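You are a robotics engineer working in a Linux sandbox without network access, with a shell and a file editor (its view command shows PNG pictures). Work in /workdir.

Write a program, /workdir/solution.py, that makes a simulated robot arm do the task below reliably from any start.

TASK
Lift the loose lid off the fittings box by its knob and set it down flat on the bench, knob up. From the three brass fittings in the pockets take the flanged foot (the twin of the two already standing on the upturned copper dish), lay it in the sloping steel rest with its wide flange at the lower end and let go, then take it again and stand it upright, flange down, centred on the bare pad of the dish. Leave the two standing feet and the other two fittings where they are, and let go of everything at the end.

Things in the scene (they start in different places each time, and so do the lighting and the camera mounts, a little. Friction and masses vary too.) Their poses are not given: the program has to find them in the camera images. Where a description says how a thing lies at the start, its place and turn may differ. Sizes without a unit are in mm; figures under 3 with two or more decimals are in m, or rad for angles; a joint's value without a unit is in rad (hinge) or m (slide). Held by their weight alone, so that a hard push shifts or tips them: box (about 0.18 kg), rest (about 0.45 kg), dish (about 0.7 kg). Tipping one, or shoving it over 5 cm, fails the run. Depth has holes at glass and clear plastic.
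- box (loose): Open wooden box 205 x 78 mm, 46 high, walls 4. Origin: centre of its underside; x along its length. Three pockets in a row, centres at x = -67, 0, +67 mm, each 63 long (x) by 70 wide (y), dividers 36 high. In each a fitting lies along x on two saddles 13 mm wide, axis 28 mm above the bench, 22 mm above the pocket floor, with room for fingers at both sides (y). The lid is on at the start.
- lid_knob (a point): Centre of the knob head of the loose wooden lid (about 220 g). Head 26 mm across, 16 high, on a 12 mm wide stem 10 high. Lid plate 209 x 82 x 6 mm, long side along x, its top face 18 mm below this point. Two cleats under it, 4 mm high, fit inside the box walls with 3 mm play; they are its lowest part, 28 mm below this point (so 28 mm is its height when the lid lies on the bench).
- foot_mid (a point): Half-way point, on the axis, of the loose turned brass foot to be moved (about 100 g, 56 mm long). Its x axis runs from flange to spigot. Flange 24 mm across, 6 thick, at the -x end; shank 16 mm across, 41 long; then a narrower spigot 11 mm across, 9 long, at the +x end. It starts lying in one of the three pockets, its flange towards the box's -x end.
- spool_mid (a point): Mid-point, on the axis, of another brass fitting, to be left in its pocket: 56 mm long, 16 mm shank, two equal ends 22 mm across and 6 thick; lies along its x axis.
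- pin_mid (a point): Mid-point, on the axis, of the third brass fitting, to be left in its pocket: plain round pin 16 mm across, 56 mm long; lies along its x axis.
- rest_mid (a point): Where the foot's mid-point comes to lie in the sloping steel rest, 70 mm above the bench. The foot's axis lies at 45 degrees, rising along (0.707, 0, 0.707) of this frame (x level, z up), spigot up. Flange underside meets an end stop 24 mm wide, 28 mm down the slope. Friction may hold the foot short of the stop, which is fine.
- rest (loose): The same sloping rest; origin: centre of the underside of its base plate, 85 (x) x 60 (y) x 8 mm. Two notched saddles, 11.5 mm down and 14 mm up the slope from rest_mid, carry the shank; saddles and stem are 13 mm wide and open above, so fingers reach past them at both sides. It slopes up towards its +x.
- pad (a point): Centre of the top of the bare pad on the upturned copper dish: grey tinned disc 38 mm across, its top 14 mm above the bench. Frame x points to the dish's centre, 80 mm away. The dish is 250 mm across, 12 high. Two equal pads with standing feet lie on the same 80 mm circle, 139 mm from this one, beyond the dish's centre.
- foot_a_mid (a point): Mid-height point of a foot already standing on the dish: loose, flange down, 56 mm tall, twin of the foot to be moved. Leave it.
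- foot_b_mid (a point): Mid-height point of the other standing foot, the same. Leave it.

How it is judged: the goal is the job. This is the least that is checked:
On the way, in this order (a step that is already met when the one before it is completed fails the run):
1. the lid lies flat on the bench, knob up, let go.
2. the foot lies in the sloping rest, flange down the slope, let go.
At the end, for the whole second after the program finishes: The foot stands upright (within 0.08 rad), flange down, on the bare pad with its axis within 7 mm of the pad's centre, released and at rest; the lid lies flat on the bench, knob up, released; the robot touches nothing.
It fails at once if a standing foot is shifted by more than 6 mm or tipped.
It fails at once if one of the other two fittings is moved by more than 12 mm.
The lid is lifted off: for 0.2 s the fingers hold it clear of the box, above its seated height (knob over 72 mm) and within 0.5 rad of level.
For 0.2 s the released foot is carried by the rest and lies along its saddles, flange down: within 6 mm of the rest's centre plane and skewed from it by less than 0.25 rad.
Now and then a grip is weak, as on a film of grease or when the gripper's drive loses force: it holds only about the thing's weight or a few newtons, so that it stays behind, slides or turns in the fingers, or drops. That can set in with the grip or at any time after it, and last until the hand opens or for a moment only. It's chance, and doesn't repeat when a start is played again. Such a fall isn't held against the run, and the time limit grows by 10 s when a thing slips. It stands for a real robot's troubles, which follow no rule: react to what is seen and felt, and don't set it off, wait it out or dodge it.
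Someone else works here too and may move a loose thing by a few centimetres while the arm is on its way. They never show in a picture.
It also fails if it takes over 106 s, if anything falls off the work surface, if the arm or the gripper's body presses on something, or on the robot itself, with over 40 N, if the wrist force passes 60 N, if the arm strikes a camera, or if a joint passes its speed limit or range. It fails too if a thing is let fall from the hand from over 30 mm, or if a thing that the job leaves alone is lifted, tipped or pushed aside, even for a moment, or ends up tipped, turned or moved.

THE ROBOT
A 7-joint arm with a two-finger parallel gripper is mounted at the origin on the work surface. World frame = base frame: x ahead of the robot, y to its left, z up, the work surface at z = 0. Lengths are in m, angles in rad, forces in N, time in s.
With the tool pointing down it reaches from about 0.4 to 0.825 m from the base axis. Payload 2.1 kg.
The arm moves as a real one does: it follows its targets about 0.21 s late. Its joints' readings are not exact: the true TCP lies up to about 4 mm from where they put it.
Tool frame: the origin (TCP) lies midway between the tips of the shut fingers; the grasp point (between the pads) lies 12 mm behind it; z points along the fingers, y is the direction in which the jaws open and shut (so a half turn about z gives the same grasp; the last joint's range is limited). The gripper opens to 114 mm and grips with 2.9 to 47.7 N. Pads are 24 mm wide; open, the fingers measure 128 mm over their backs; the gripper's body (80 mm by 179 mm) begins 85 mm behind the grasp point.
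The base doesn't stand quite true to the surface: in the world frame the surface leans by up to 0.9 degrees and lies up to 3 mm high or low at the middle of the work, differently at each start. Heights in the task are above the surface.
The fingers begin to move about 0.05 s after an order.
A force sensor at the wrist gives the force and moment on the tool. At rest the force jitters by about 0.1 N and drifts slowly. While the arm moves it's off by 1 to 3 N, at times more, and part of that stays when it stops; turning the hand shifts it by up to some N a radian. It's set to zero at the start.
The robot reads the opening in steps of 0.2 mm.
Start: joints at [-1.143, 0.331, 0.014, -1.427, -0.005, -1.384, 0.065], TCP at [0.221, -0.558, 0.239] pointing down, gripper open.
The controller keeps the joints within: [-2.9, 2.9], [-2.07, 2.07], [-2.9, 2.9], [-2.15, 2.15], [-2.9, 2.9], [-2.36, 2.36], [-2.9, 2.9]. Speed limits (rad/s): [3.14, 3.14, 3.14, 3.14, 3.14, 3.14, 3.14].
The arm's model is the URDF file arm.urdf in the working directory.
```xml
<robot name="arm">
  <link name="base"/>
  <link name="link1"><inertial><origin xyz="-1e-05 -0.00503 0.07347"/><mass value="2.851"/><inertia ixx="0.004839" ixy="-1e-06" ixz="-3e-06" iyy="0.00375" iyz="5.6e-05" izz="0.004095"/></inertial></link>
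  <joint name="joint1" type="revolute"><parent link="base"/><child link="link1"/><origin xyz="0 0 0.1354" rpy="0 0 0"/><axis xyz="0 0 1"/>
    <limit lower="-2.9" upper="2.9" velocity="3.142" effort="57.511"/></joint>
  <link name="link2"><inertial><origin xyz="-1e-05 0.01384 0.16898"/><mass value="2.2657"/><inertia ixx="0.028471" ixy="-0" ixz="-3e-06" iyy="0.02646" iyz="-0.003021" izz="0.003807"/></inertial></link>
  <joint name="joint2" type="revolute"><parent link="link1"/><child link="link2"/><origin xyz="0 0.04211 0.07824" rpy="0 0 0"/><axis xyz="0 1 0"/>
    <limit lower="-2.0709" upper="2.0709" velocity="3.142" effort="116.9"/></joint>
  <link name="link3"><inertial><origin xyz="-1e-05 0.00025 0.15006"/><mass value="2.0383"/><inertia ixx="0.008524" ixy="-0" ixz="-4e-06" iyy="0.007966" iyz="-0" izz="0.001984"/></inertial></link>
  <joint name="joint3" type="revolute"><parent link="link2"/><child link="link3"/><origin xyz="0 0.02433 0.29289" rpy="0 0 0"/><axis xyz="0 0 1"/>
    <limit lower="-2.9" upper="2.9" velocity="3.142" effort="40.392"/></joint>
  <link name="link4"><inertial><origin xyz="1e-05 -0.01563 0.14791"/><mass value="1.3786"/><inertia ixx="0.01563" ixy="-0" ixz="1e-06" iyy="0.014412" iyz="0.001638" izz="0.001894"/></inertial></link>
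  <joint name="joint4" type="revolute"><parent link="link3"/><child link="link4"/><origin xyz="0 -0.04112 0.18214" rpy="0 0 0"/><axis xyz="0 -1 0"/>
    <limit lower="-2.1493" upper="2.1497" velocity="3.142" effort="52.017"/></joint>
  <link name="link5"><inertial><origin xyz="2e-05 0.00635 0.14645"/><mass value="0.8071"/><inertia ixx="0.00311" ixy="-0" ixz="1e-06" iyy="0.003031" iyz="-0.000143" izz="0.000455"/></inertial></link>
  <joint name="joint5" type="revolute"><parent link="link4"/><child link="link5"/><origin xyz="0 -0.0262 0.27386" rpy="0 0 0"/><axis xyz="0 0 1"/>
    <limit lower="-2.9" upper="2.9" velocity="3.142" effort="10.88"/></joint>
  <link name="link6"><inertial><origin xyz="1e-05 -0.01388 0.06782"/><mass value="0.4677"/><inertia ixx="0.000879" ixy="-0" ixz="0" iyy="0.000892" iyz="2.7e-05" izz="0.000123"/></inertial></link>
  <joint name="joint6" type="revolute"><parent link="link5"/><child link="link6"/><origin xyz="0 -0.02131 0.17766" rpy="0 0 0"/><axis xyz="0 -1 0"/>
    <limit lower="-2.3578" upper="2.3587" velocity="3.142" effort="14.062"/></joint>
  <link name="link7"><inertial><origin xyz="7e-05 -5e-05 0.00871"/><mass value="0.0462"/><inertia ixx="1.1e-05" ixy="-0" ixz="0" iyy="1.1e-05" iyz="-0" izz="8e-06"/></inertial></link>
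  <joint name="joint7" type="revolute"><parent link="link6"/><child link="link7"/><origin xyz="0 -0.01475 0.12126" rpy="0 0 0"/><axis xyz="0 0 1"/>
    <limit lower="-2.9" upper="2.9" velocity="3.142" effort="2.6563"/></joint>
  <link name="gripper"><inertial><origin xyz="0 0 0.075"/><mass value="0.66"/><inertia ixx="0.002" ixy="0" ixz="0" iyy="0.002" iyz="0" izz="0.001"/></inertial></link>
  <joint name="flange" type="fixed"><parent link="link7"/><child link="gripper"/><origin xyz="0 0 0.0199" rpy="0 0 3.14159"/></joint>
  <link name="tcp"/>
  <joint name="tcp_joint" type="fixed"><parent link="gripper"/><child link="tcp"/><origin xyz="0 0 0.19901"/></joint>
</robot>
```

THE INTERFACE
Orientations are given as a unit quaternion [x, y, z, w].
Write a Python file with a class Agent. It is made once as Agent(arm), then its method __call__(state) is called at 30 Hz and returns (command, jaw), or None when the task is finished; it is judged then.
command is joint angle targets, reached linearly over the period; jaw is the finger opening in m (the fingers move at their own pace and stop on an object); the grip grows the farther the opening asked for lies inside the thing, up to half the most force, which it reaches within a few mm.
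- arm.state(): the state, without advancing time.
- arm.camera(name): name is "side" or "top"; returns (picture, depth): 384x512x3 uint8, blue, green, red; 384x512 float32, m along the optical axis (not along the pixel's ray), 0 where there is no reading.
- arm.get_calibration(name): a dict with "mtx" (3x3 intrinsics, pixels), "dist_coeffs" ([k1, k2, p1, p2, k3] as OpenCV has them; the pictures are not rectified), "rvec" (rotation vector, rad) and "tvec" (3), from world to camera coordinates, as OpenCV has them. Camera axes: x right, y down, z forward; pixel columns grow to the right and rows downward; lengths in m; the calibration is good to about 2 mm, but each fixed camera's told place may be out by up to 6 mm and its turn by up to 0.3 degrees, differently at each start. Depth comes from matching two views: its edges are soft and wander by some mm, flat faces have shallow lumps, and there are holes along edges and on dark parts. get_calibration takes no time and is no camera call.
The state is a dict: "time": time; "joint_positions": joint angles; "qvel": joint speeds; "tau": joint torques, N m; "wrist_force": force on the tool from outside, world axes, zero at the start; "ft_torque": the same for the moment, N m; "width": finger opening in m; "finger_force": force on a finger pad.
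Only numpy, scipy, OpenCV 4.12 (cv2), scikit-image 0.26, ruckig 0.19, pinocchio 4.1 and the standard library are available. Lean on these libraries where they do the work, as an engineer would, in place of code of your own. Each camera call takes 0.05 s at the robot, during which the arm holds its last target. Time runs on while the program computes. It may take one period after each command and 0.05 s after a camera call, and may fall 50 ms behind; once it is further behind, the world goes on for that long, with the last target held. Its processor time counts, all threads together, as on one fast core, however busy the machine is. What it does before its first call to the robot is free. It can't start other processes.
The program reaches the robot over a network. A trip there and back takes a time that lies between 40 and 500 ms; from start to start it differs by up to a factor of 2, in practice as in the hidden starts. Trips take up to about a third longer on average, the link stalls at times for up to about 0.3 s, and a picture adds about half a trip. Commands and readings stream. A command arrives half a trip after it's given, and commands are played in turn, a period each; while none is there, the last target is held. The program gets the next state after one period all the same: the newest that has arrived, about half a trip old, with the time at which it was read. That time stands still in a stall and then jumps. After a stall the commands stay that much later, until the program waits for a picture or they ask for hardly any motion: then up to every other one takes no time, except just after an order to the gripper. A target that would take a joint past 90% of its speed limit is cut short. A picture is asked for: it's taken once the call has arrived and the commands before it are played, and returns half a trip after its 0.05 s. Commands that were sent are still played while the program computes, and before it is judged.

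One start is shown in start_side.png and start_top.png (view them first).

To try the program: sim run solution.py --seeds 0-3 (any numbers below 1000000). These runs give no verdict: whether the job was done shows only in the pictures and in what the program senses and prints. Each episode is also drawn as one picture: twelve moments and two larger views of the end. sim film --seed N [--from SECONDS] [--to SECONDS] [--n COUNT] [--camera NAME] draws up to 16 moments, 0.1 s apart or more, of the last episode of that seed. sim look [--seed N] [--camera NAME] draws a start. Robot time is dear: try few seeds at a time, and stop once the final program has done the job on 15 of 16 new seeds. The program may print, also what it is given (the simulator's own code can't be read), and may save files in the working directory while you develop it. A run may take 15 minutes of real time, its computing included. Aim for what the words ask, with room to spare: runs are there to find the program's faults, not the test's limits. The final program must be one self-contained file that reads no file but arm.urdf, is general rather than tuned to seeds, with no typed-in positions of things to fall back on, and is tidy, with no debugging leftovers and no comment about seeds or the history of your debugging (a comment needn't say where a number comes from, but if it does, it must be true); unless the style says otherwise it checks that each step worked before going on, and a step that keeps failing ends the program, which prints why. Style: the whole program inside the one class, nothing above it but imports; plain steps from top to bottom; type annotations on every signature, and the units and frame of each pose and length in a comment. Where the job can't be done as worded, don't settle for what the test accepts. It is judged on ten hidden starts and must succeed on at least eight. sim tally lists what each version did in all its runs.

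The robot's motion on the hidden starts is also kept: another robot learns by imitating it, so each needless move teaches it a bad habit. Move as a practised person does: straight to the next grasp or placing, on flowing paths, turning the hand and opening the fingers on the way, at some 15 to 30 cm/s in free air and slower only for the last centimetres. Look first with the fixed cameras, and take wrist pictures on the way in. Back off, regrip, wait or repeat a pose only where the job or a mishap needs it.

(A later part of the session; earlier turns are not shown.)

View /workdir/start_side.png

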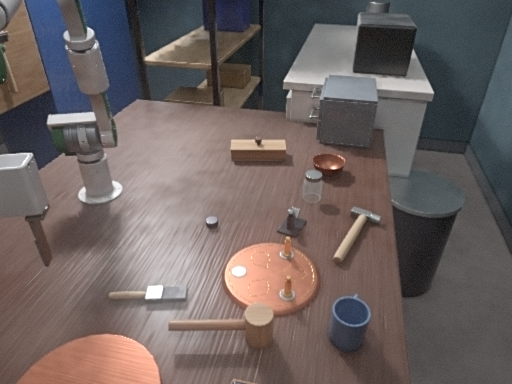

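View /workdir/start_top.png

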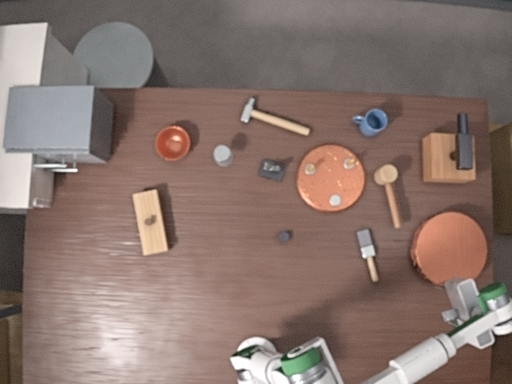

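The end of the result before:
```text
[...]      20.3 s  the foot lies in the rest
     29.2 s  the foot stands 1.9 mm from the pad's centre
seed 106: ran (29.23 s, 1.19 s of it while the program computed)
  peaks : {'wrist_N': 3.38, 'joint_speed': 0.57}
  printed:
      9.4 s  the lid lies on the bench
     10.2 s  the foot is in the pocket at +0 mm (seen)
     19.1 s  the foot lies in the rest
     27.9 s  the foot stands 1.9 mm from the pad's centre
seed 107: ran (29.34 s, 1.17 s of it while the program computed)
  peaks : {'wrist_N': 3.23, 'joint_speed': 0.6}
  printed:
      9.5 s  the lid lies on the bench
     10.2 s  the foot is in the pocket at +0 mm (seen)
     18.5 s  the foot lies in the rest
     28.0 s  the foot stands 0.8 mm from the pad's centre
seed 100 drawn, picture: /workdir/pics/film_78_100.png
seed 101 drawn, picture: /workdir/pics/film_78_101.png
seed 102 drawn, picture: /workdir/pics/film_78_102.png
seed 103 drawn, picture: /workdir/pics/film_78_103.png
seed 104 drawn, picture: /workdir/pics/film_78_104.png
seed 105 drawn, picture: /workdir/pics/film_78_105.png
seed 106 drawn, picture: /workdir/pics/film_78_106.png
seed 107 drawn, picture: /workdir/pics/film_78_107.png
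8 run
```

```bash
cd /workdir && sim run solution.py --seeds 108-115 | sed 's/(forces smoothed.*limit)//'; sim tally | tail -2; cat > dev/ends.py <<'E'
import cv2,glob,numpy as np
for name,seeds in(('v',range(100,108)),('w',range(108,116))):
    ims=[]
    for s in seeds:
        im=cv2.imread(glob.glob(f'/workdir/pics/film_*_{s}.png')[-1])[675:]
        t=np.hstack([im[110:330,100:480],im[150:370,790:1130]]); t=cv2.resize(t,None,fx=1.45,fy=1.45,interpolation=cv2.INTER_CUBIC)
        cv2.putText(t,str(s),(5,25),0,.8,(0,255,255),2); ims.append(t)
    cv2.imwrite(f'/workdir/pics/{name}.png',np.vstack([np.hstack(ims[i:i+2]) for i in range(0,8,2)]))
E
python dev/ends.py
```

View /workdir/pics/v.png

View /workdir/pics/w.png

```text
seed 108: ran (31.36 s, 1.25 s of it while the program computed)
  peaks : {'wrist_N': 6.88, 'joint_speed': 0.61}; upsets: ['rest was moved 27 mm at 3.3 s']
  printed:
     10.0 s  the lid lies on the bench
     11.0 s  the foot is in the pocket at +67 mm (seen)
     17.6 s  the rest has moved by 27 mm
     20.7 s  the foot lies in the rest
     30.0 s  the foot stands 1.3 mm from the pad's centre
seed 109: ran (31.81 s, 1.1 s of it while the program computed)
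  peaks : {'wrist_N': 3.35, 'joint_speed': 0.63}
  printed:
     10.3 s  the lid lies on the bench
     11.4 s  the foot is in the pocket at +0 mm (seen)
     20.5 s  the foot lies in the rest
     30.4 s  the foot stands 2.2 mm from the pad's centre
seed 110: ran (28.81 s, 1.2 s of it while the program computed)
  peaks : {'wrist_N': 3.2, 'joint_speed': 0.58}
  printed:
      9.4 s  the lid lies on the bench
     10.1 s  the foot is in the pocket at +67 mm (seen)
     18.6 s  the foot lies in the rest
     27.5 s  the foot stands 5.0 mm from the pad's centre
seed 111: ran (29.3 s, 1.19 s of it while the program computed)
  peaks : {'wrist_N': 4.68, 'joint_speed': 0.55}
  printed:
      9.6 s  the lid lies on the bench
     10.3 s  the foot is in the pocket at -67 mm (seen)
     18.9 s  the foot lies in the rest
     27.9 s  the foot stands 2.0 mm from the pad's centre
seed 112: ran (28.96 s, 1.15 s of it while the program computed)
  peaks : {'wrist_N': 3.77, 'joint_speed': 0.58}
  printed:
      9.5 s  the lid lies on the bench
     10.3 s  the foot is in the pocket at +0 mm (seen)
     18.9 s  the foot lies in the rest
     27.6 s  the foot stands 0.4 mm from the pad's centre
seed 113: ran (40.94 s, 1.25 s of it while the program computed)
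  peaks : {'wrist_N': 9.89, 'joint_speed': 0.57}
  printed:
     10.0 s  the lid lies on the bench
     10.8 s  the foot is in the pocket at +0 mm (seen)
     20.2 s  the foot lies in the rest
     23.8 s  the grip is weak: putting it back to grip again
     32.2 s  the foot stands 5.5 mm from the pad's centre
     39.6 s  the foot stands 3.4 mm from the pad's centre
seed 114: ran (28.47 s, 1.16 s of it while the program computed)
  peaks : {'wrist_N': 2.92, 'joint_speed': 0.61}
  printed:
      9.0 s  the lid lies on the bench
      9.7 s  the foot is in the pocket at -67 mm (seen)
     18.3 s  the foot lies in the rest
     27.1 s  the foot stands 1.3 mm from the pad's centre
seed 115: ran (29.56 s, 1.21 s of it while the program computed)
  peaks : {'wrist_N': 2.56, 'joint_speed': 0.61}
  printed:
      9.2 s  the lid lies on the bench
      9.9 s  the foot is in the pocket at +67 mm (seen)
     18.5 s  the foot lies in the rest
     28.2 s  the foot stands 0.6 mm from the pad's centre
seed 108 drawn, picture: /workdir/pics/film_86_108.png
seed 109 drawn, picture: /workdir/pics/film_86_109.png
seed 110 drawn, picture: /workdir/pics/film_86_110.png
seed 111 drawn, picture: /workdir/pics/film_86_111.png
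seed 112 drawn, picture: /workdir/pics/film_86_112.png
seed 113 drawn, picture: /workdir/pics/film_86_113.png
seed 114 drawn, picture: /workdir/pics/film_86_114.png
seed 115 drawn, picture: /workdir/pics/film_86_115.png
8 run
version 19, dev/faulty_h.py: 1 runs, on seeds 49; peak wrist force 10 N, highest fall 11 mm, largest shift of a thing to be left alone 1 mm
version 20, solution.py as it stands: 16 runs, on seeds 100-115; peak wrist force 17 N, highest fall 1 mm, largest shift of a thing to be left alone 2 mm
```

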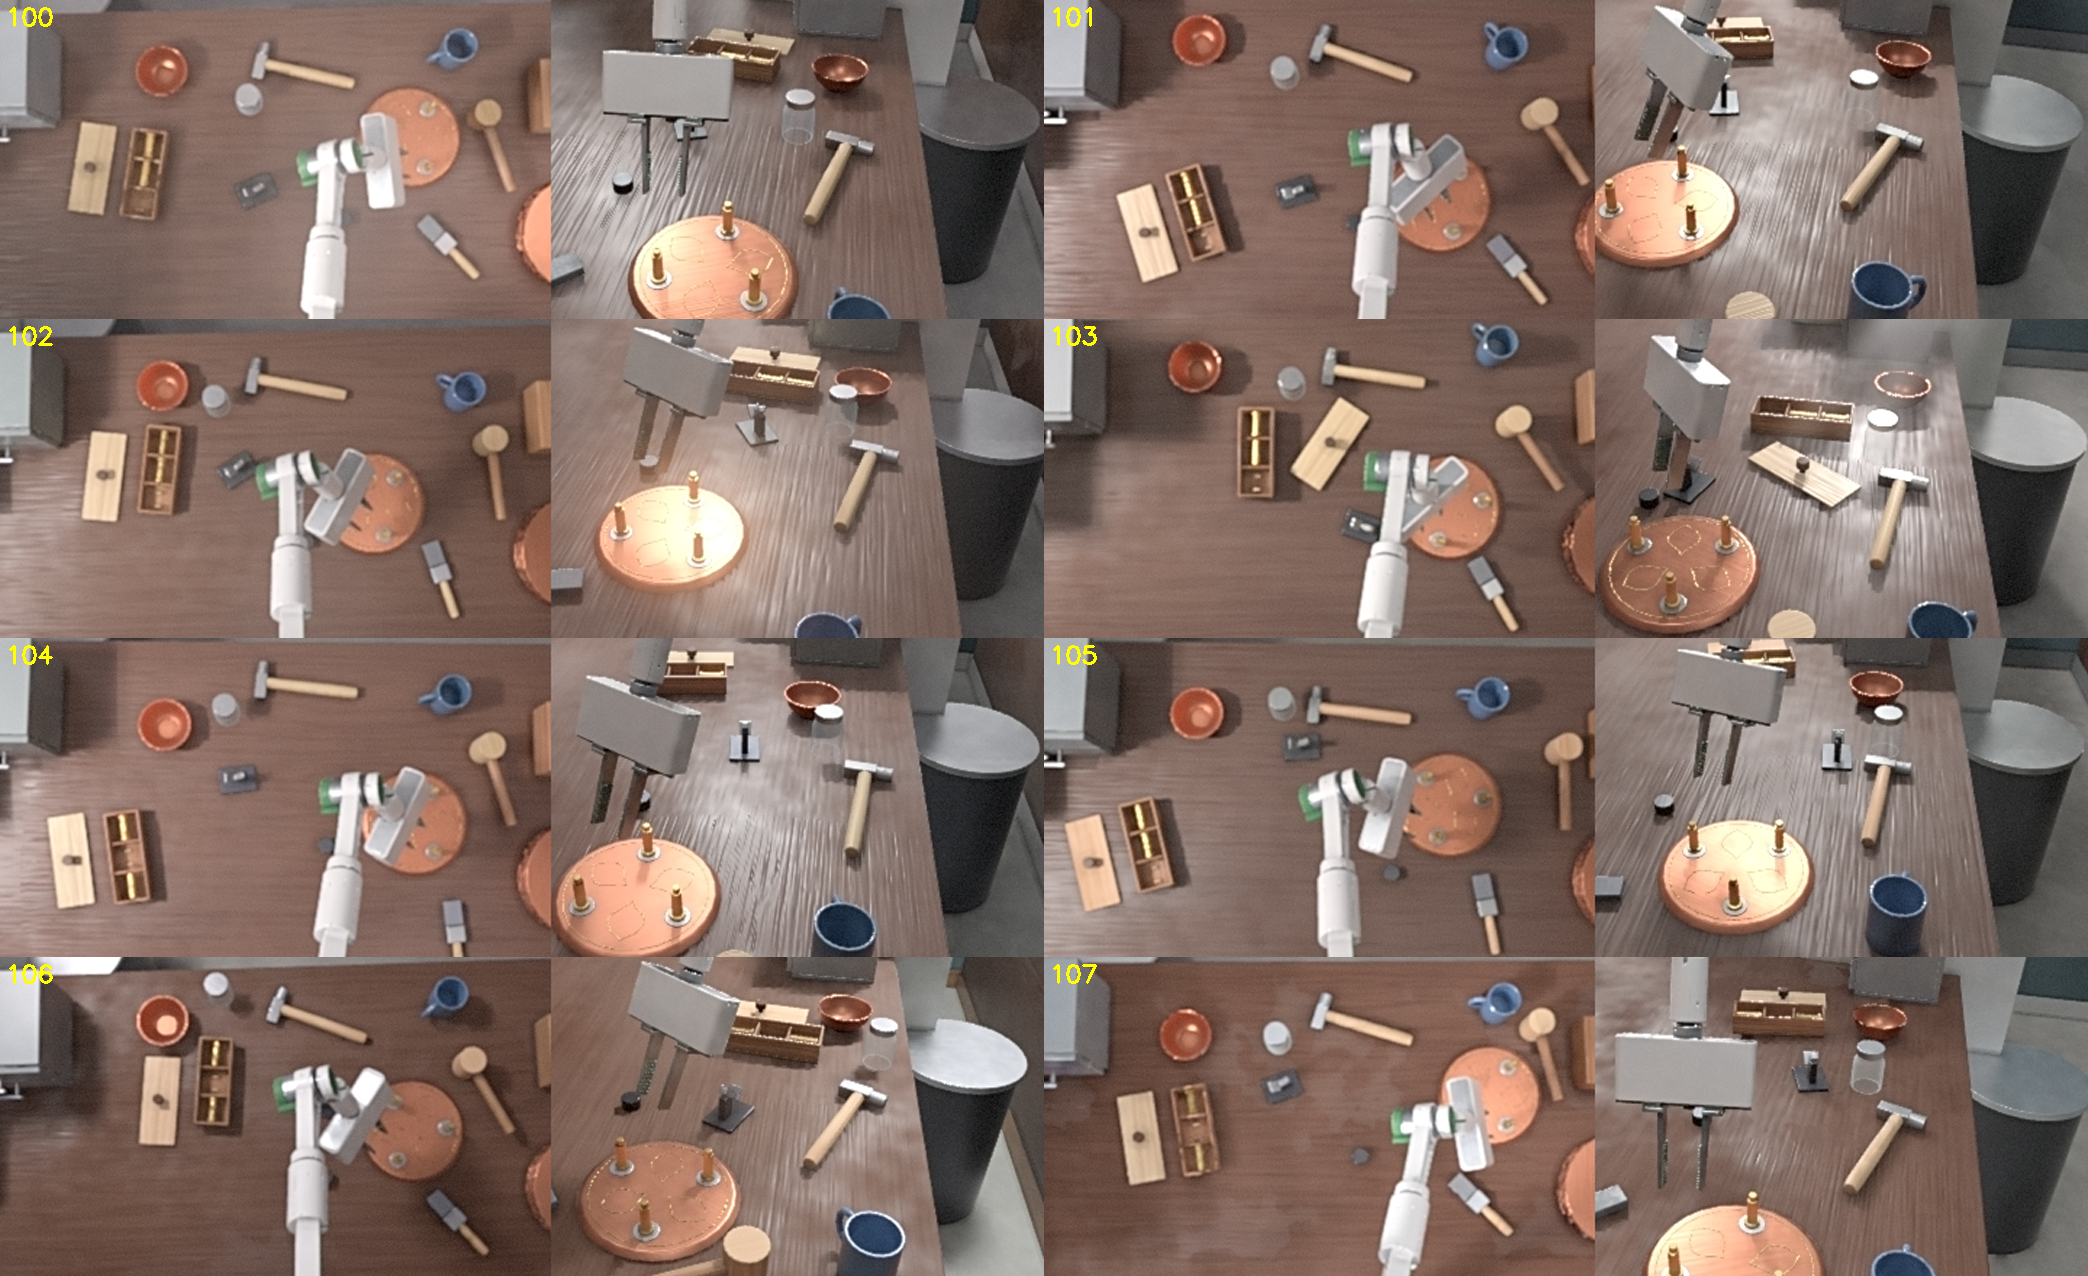

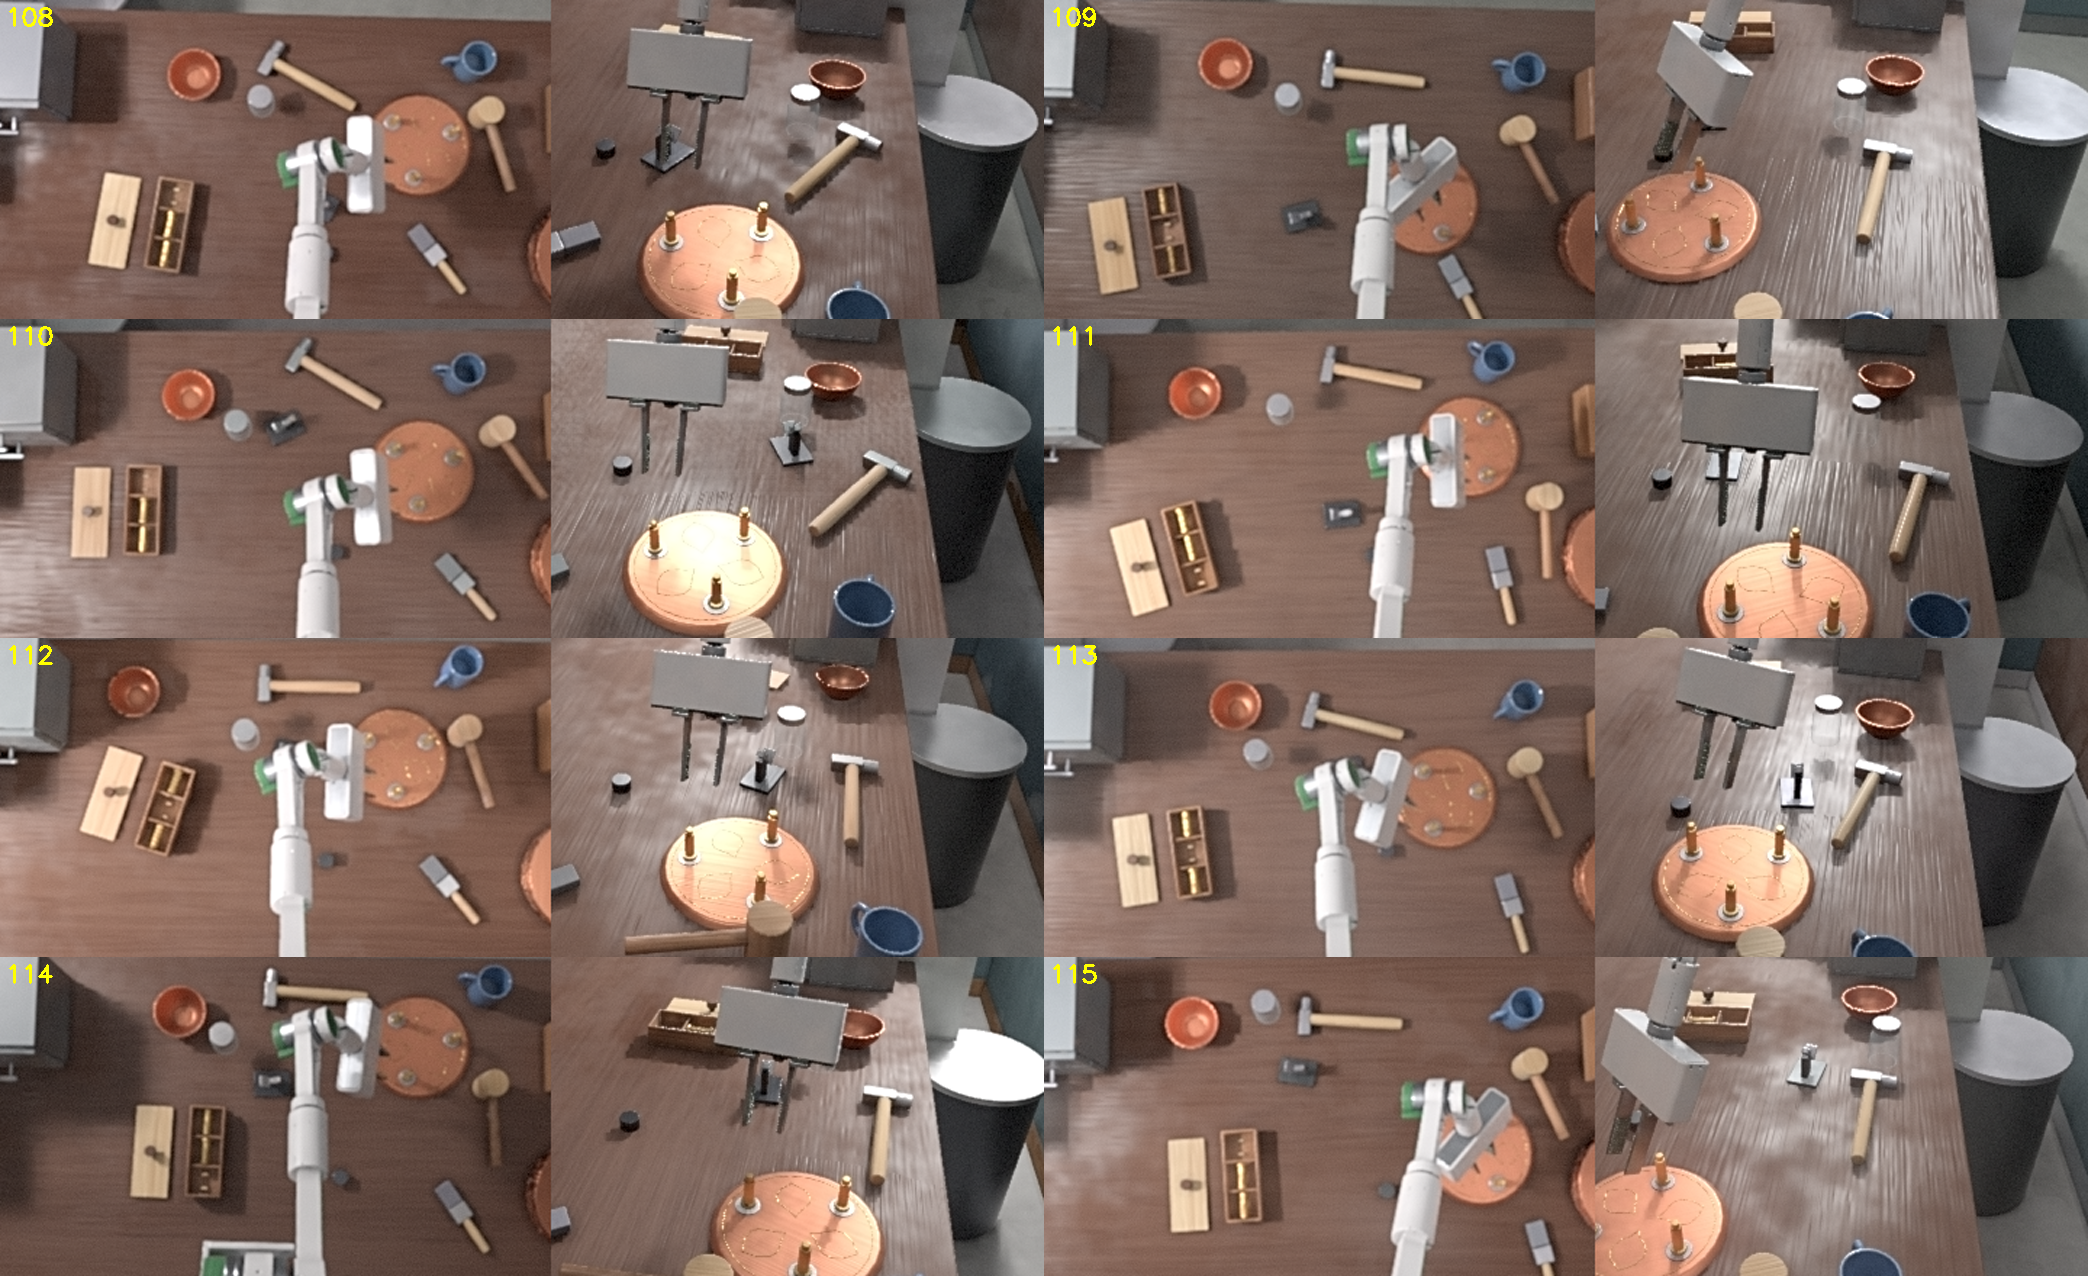

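```bash
cd /workdir && cat > dev/ends.py <<'E'
import cv2,glob,numpy as np
ims=[]
C={100:(657,275),101:(1610,205),102:(620,530),103:(1636,543),104:(580,903),105:(1693,847),106:(621,1166),107:(1673,1268),108:(670,240),109:(1630,223),110:(654,549),111:(1729,610),112:(689,854),113:(1692,851),114:(748,1204),115:(1575,1225)}
for s,(x,y) in C.items():
    im=cv2.imread(glob.glob(f'/workdir/pics/film_*_{s}.png')[-1])[675:]; k=(s-100)%8
    x=(x-1044*(k%2))/1.45-380+790; y=(y-319*(k//2))/1.45+150-6
    t=cv2.resize(cv2.getRectSubPix(im,(64,64),(x,y)),(384,384),interpolation=cv2.INTER_CUBIC); cv2.putText(t,str(s),(5,25),0,.8,(0,255,255),2); ims.append(t)
cv2.imwrite('/workdir/pics/v.png',np.vstack([np.hstack(ims[i:i+4]) for i in range(0,16,4)]))
E
python dev/ends.py; sim film --seed 103 --from 16.5 --to 28 --n 12 --camera side
```

View /workdir/pics/v.png

```text
picture: /workdir/pics/part_5_103.png
```

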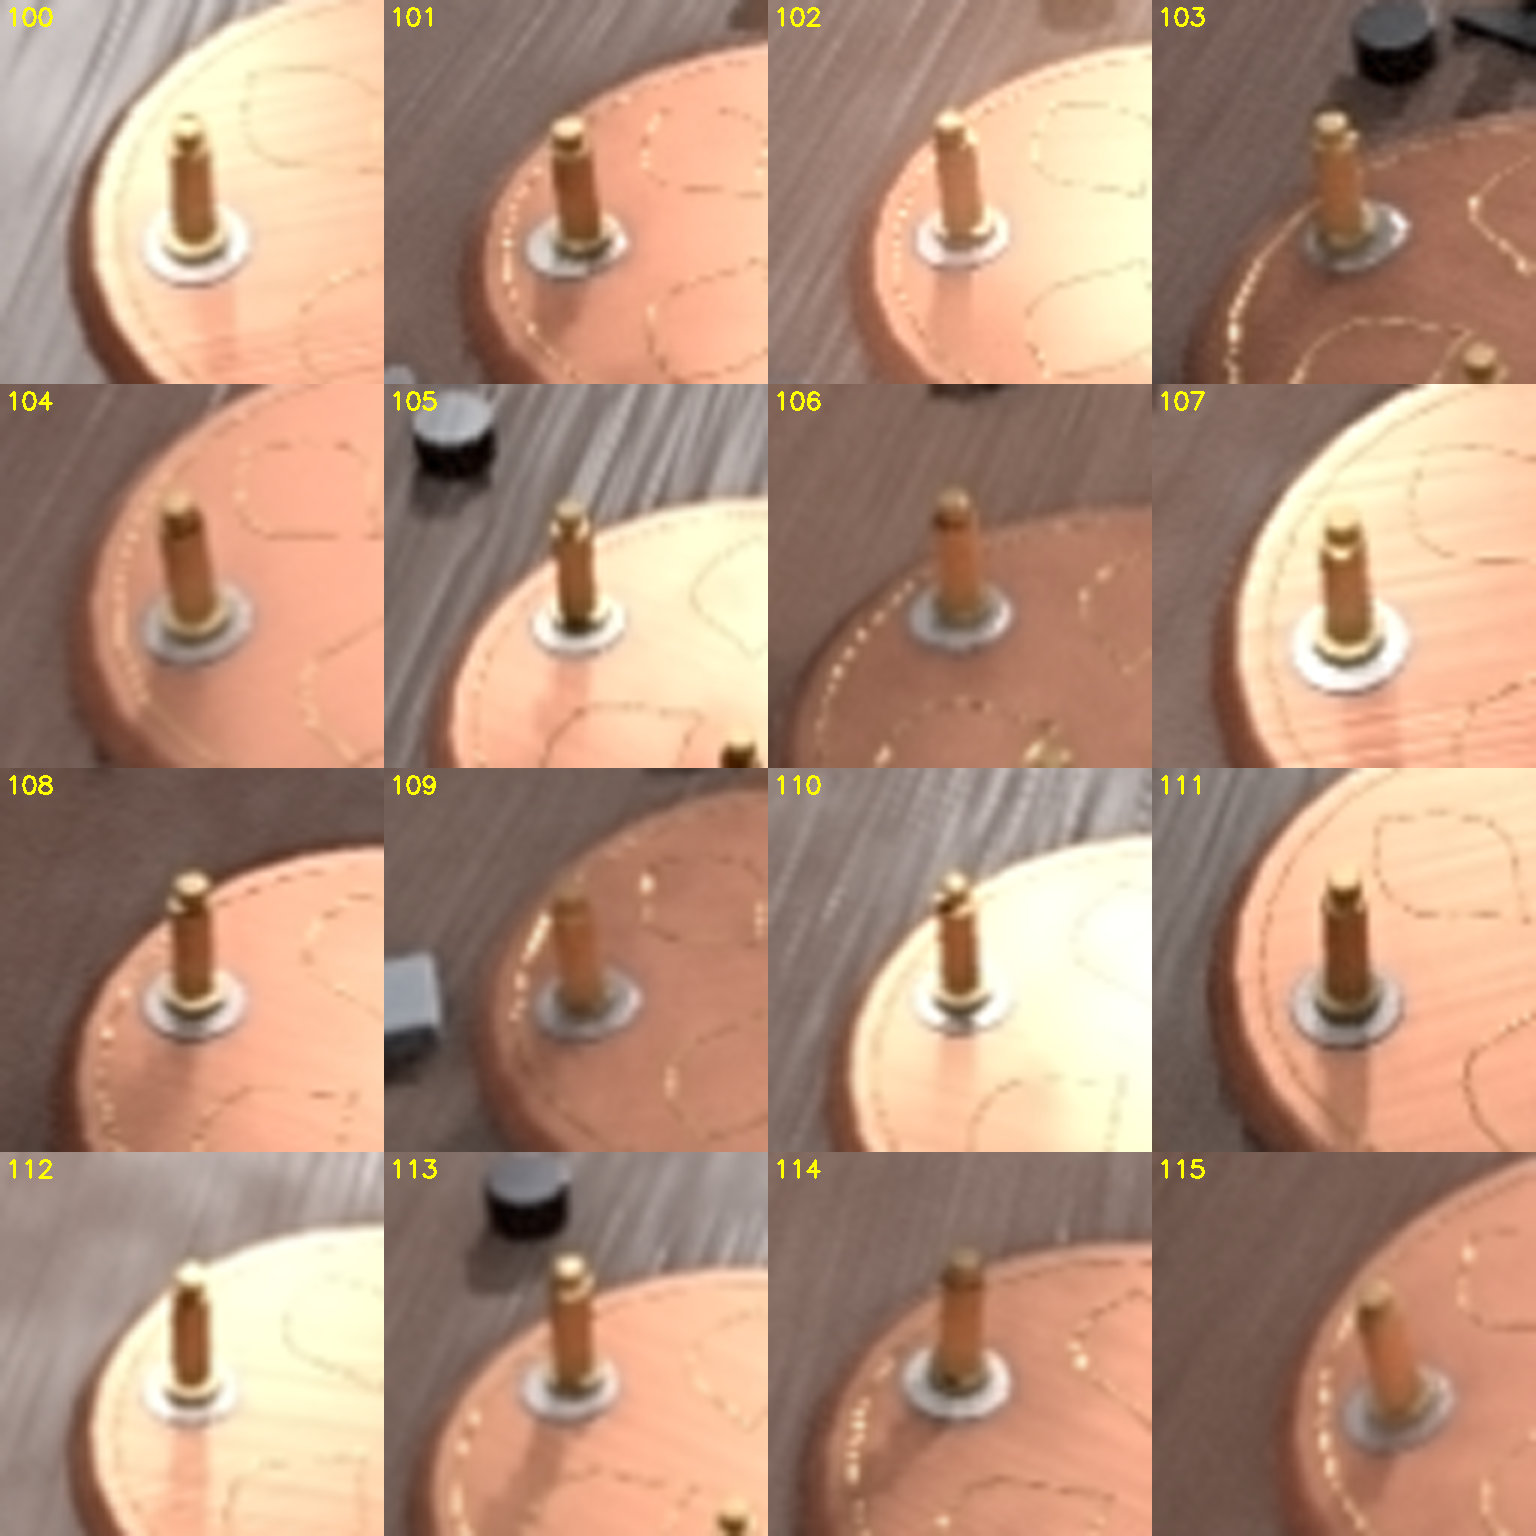

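View /workdir/pics/part_5_103.png

```bash
cd /workdir && sim tally; grep -n "open(\|\.pkl\|dev/" solution.py
```

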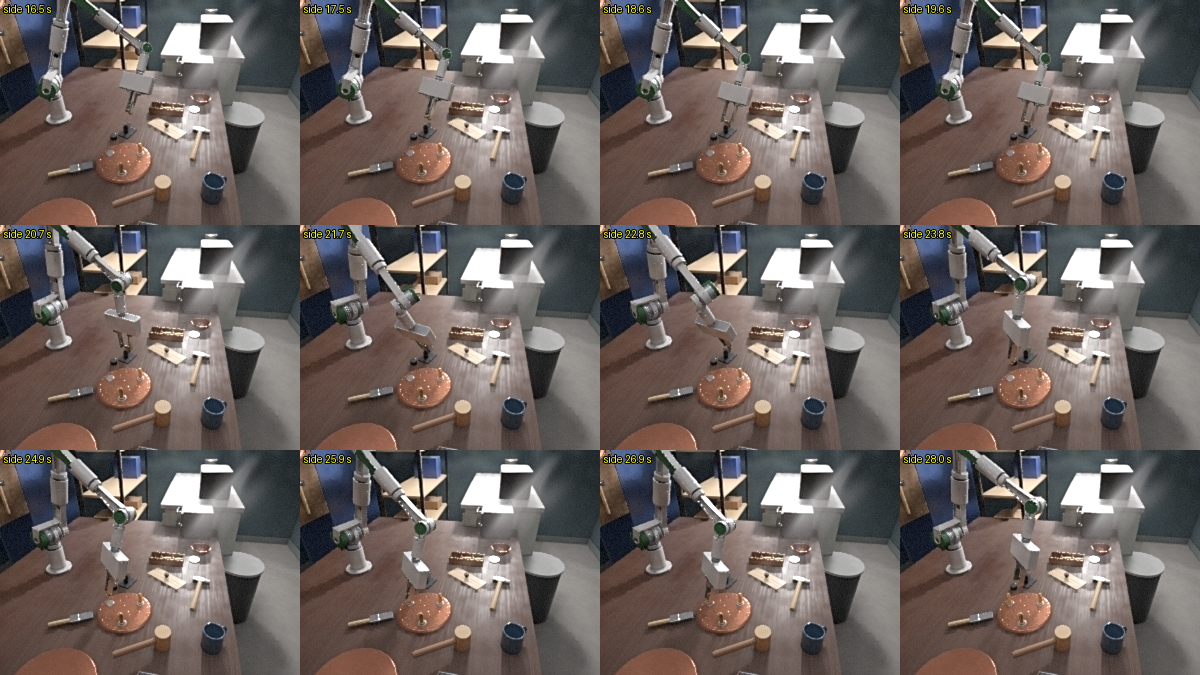

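```text
versions 1-8: 47 runs
version 9, dev/faulty_f.py: 1 runs, on seeds 29; peak wrist force 18 N, highest fall 1 mm, largest shift of a thing to be left alone 11 mm
version 10, dev/faulty_g.py: 1 runs, on seeds 30; peak wrist force 14 N, highest fall 1 mm, largest shift of a thing to be left alone 0 mm
version 11, dev/faulty_h.py: 1 runs, on seeds 31; peak wrist force 26 N, highest fall 0 mm, largest shift of a thing to be left alone 0 mm
version 12, dev/faulty_f.py: 1 runs, on seeds 32; peak wrist force 3 N, highest fall 84 mm, largest shift of a thing to be left alone 1 mm
version 13, dev/faulty_g.py: 1 runs, on seeds 33; peak wrist force 44 N, highest fall 55 mm, largest shift of a thing to be left alone 144 mm
version 14, dev/faulty_h.py: 1 runs, on seeds 34; peak wrist force 46 N, highest fall 43 mm, largest shift of a thing to be left alone 38 mm
version 15, dev/recorded.py: 8 runs, on seeds 35-42; peak wrist force 10 N, highest fall 1 mm, largest shift of a thing to be left alone 2 mm
version 16, dev/recorded.py: 6 runs, on seeds 29,37,43-46; peak wrist force 10 N, highest fall 1 mm, largest shift of a thing to be left alone 2 mm
version 17, dev/faulty_f.py: 1 runs, on seeds 47; peak wrist force 3 N, highest fall 0 mm, largest shift of a thing to be left alone 0 mm
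version 18, dev/faulty_g.py: 1 runs, on seeds 48; peak wrist force 14 N, highest fall 83 mm, largest shift of a thing to be left alone 2 mm
version 19, dev/faulty_h.py: 1 runs, on seeds 49; peak wrist force 10 N, highest fall 11 mm, largest shift of a thing to be left alone 1 mm
version 20, solution.py as it stands: 16 runs, on seeds 100-115; peak wrist force 17 N, highest fall 1 mm, largest shift of a thing to be left alone 2 mm
```

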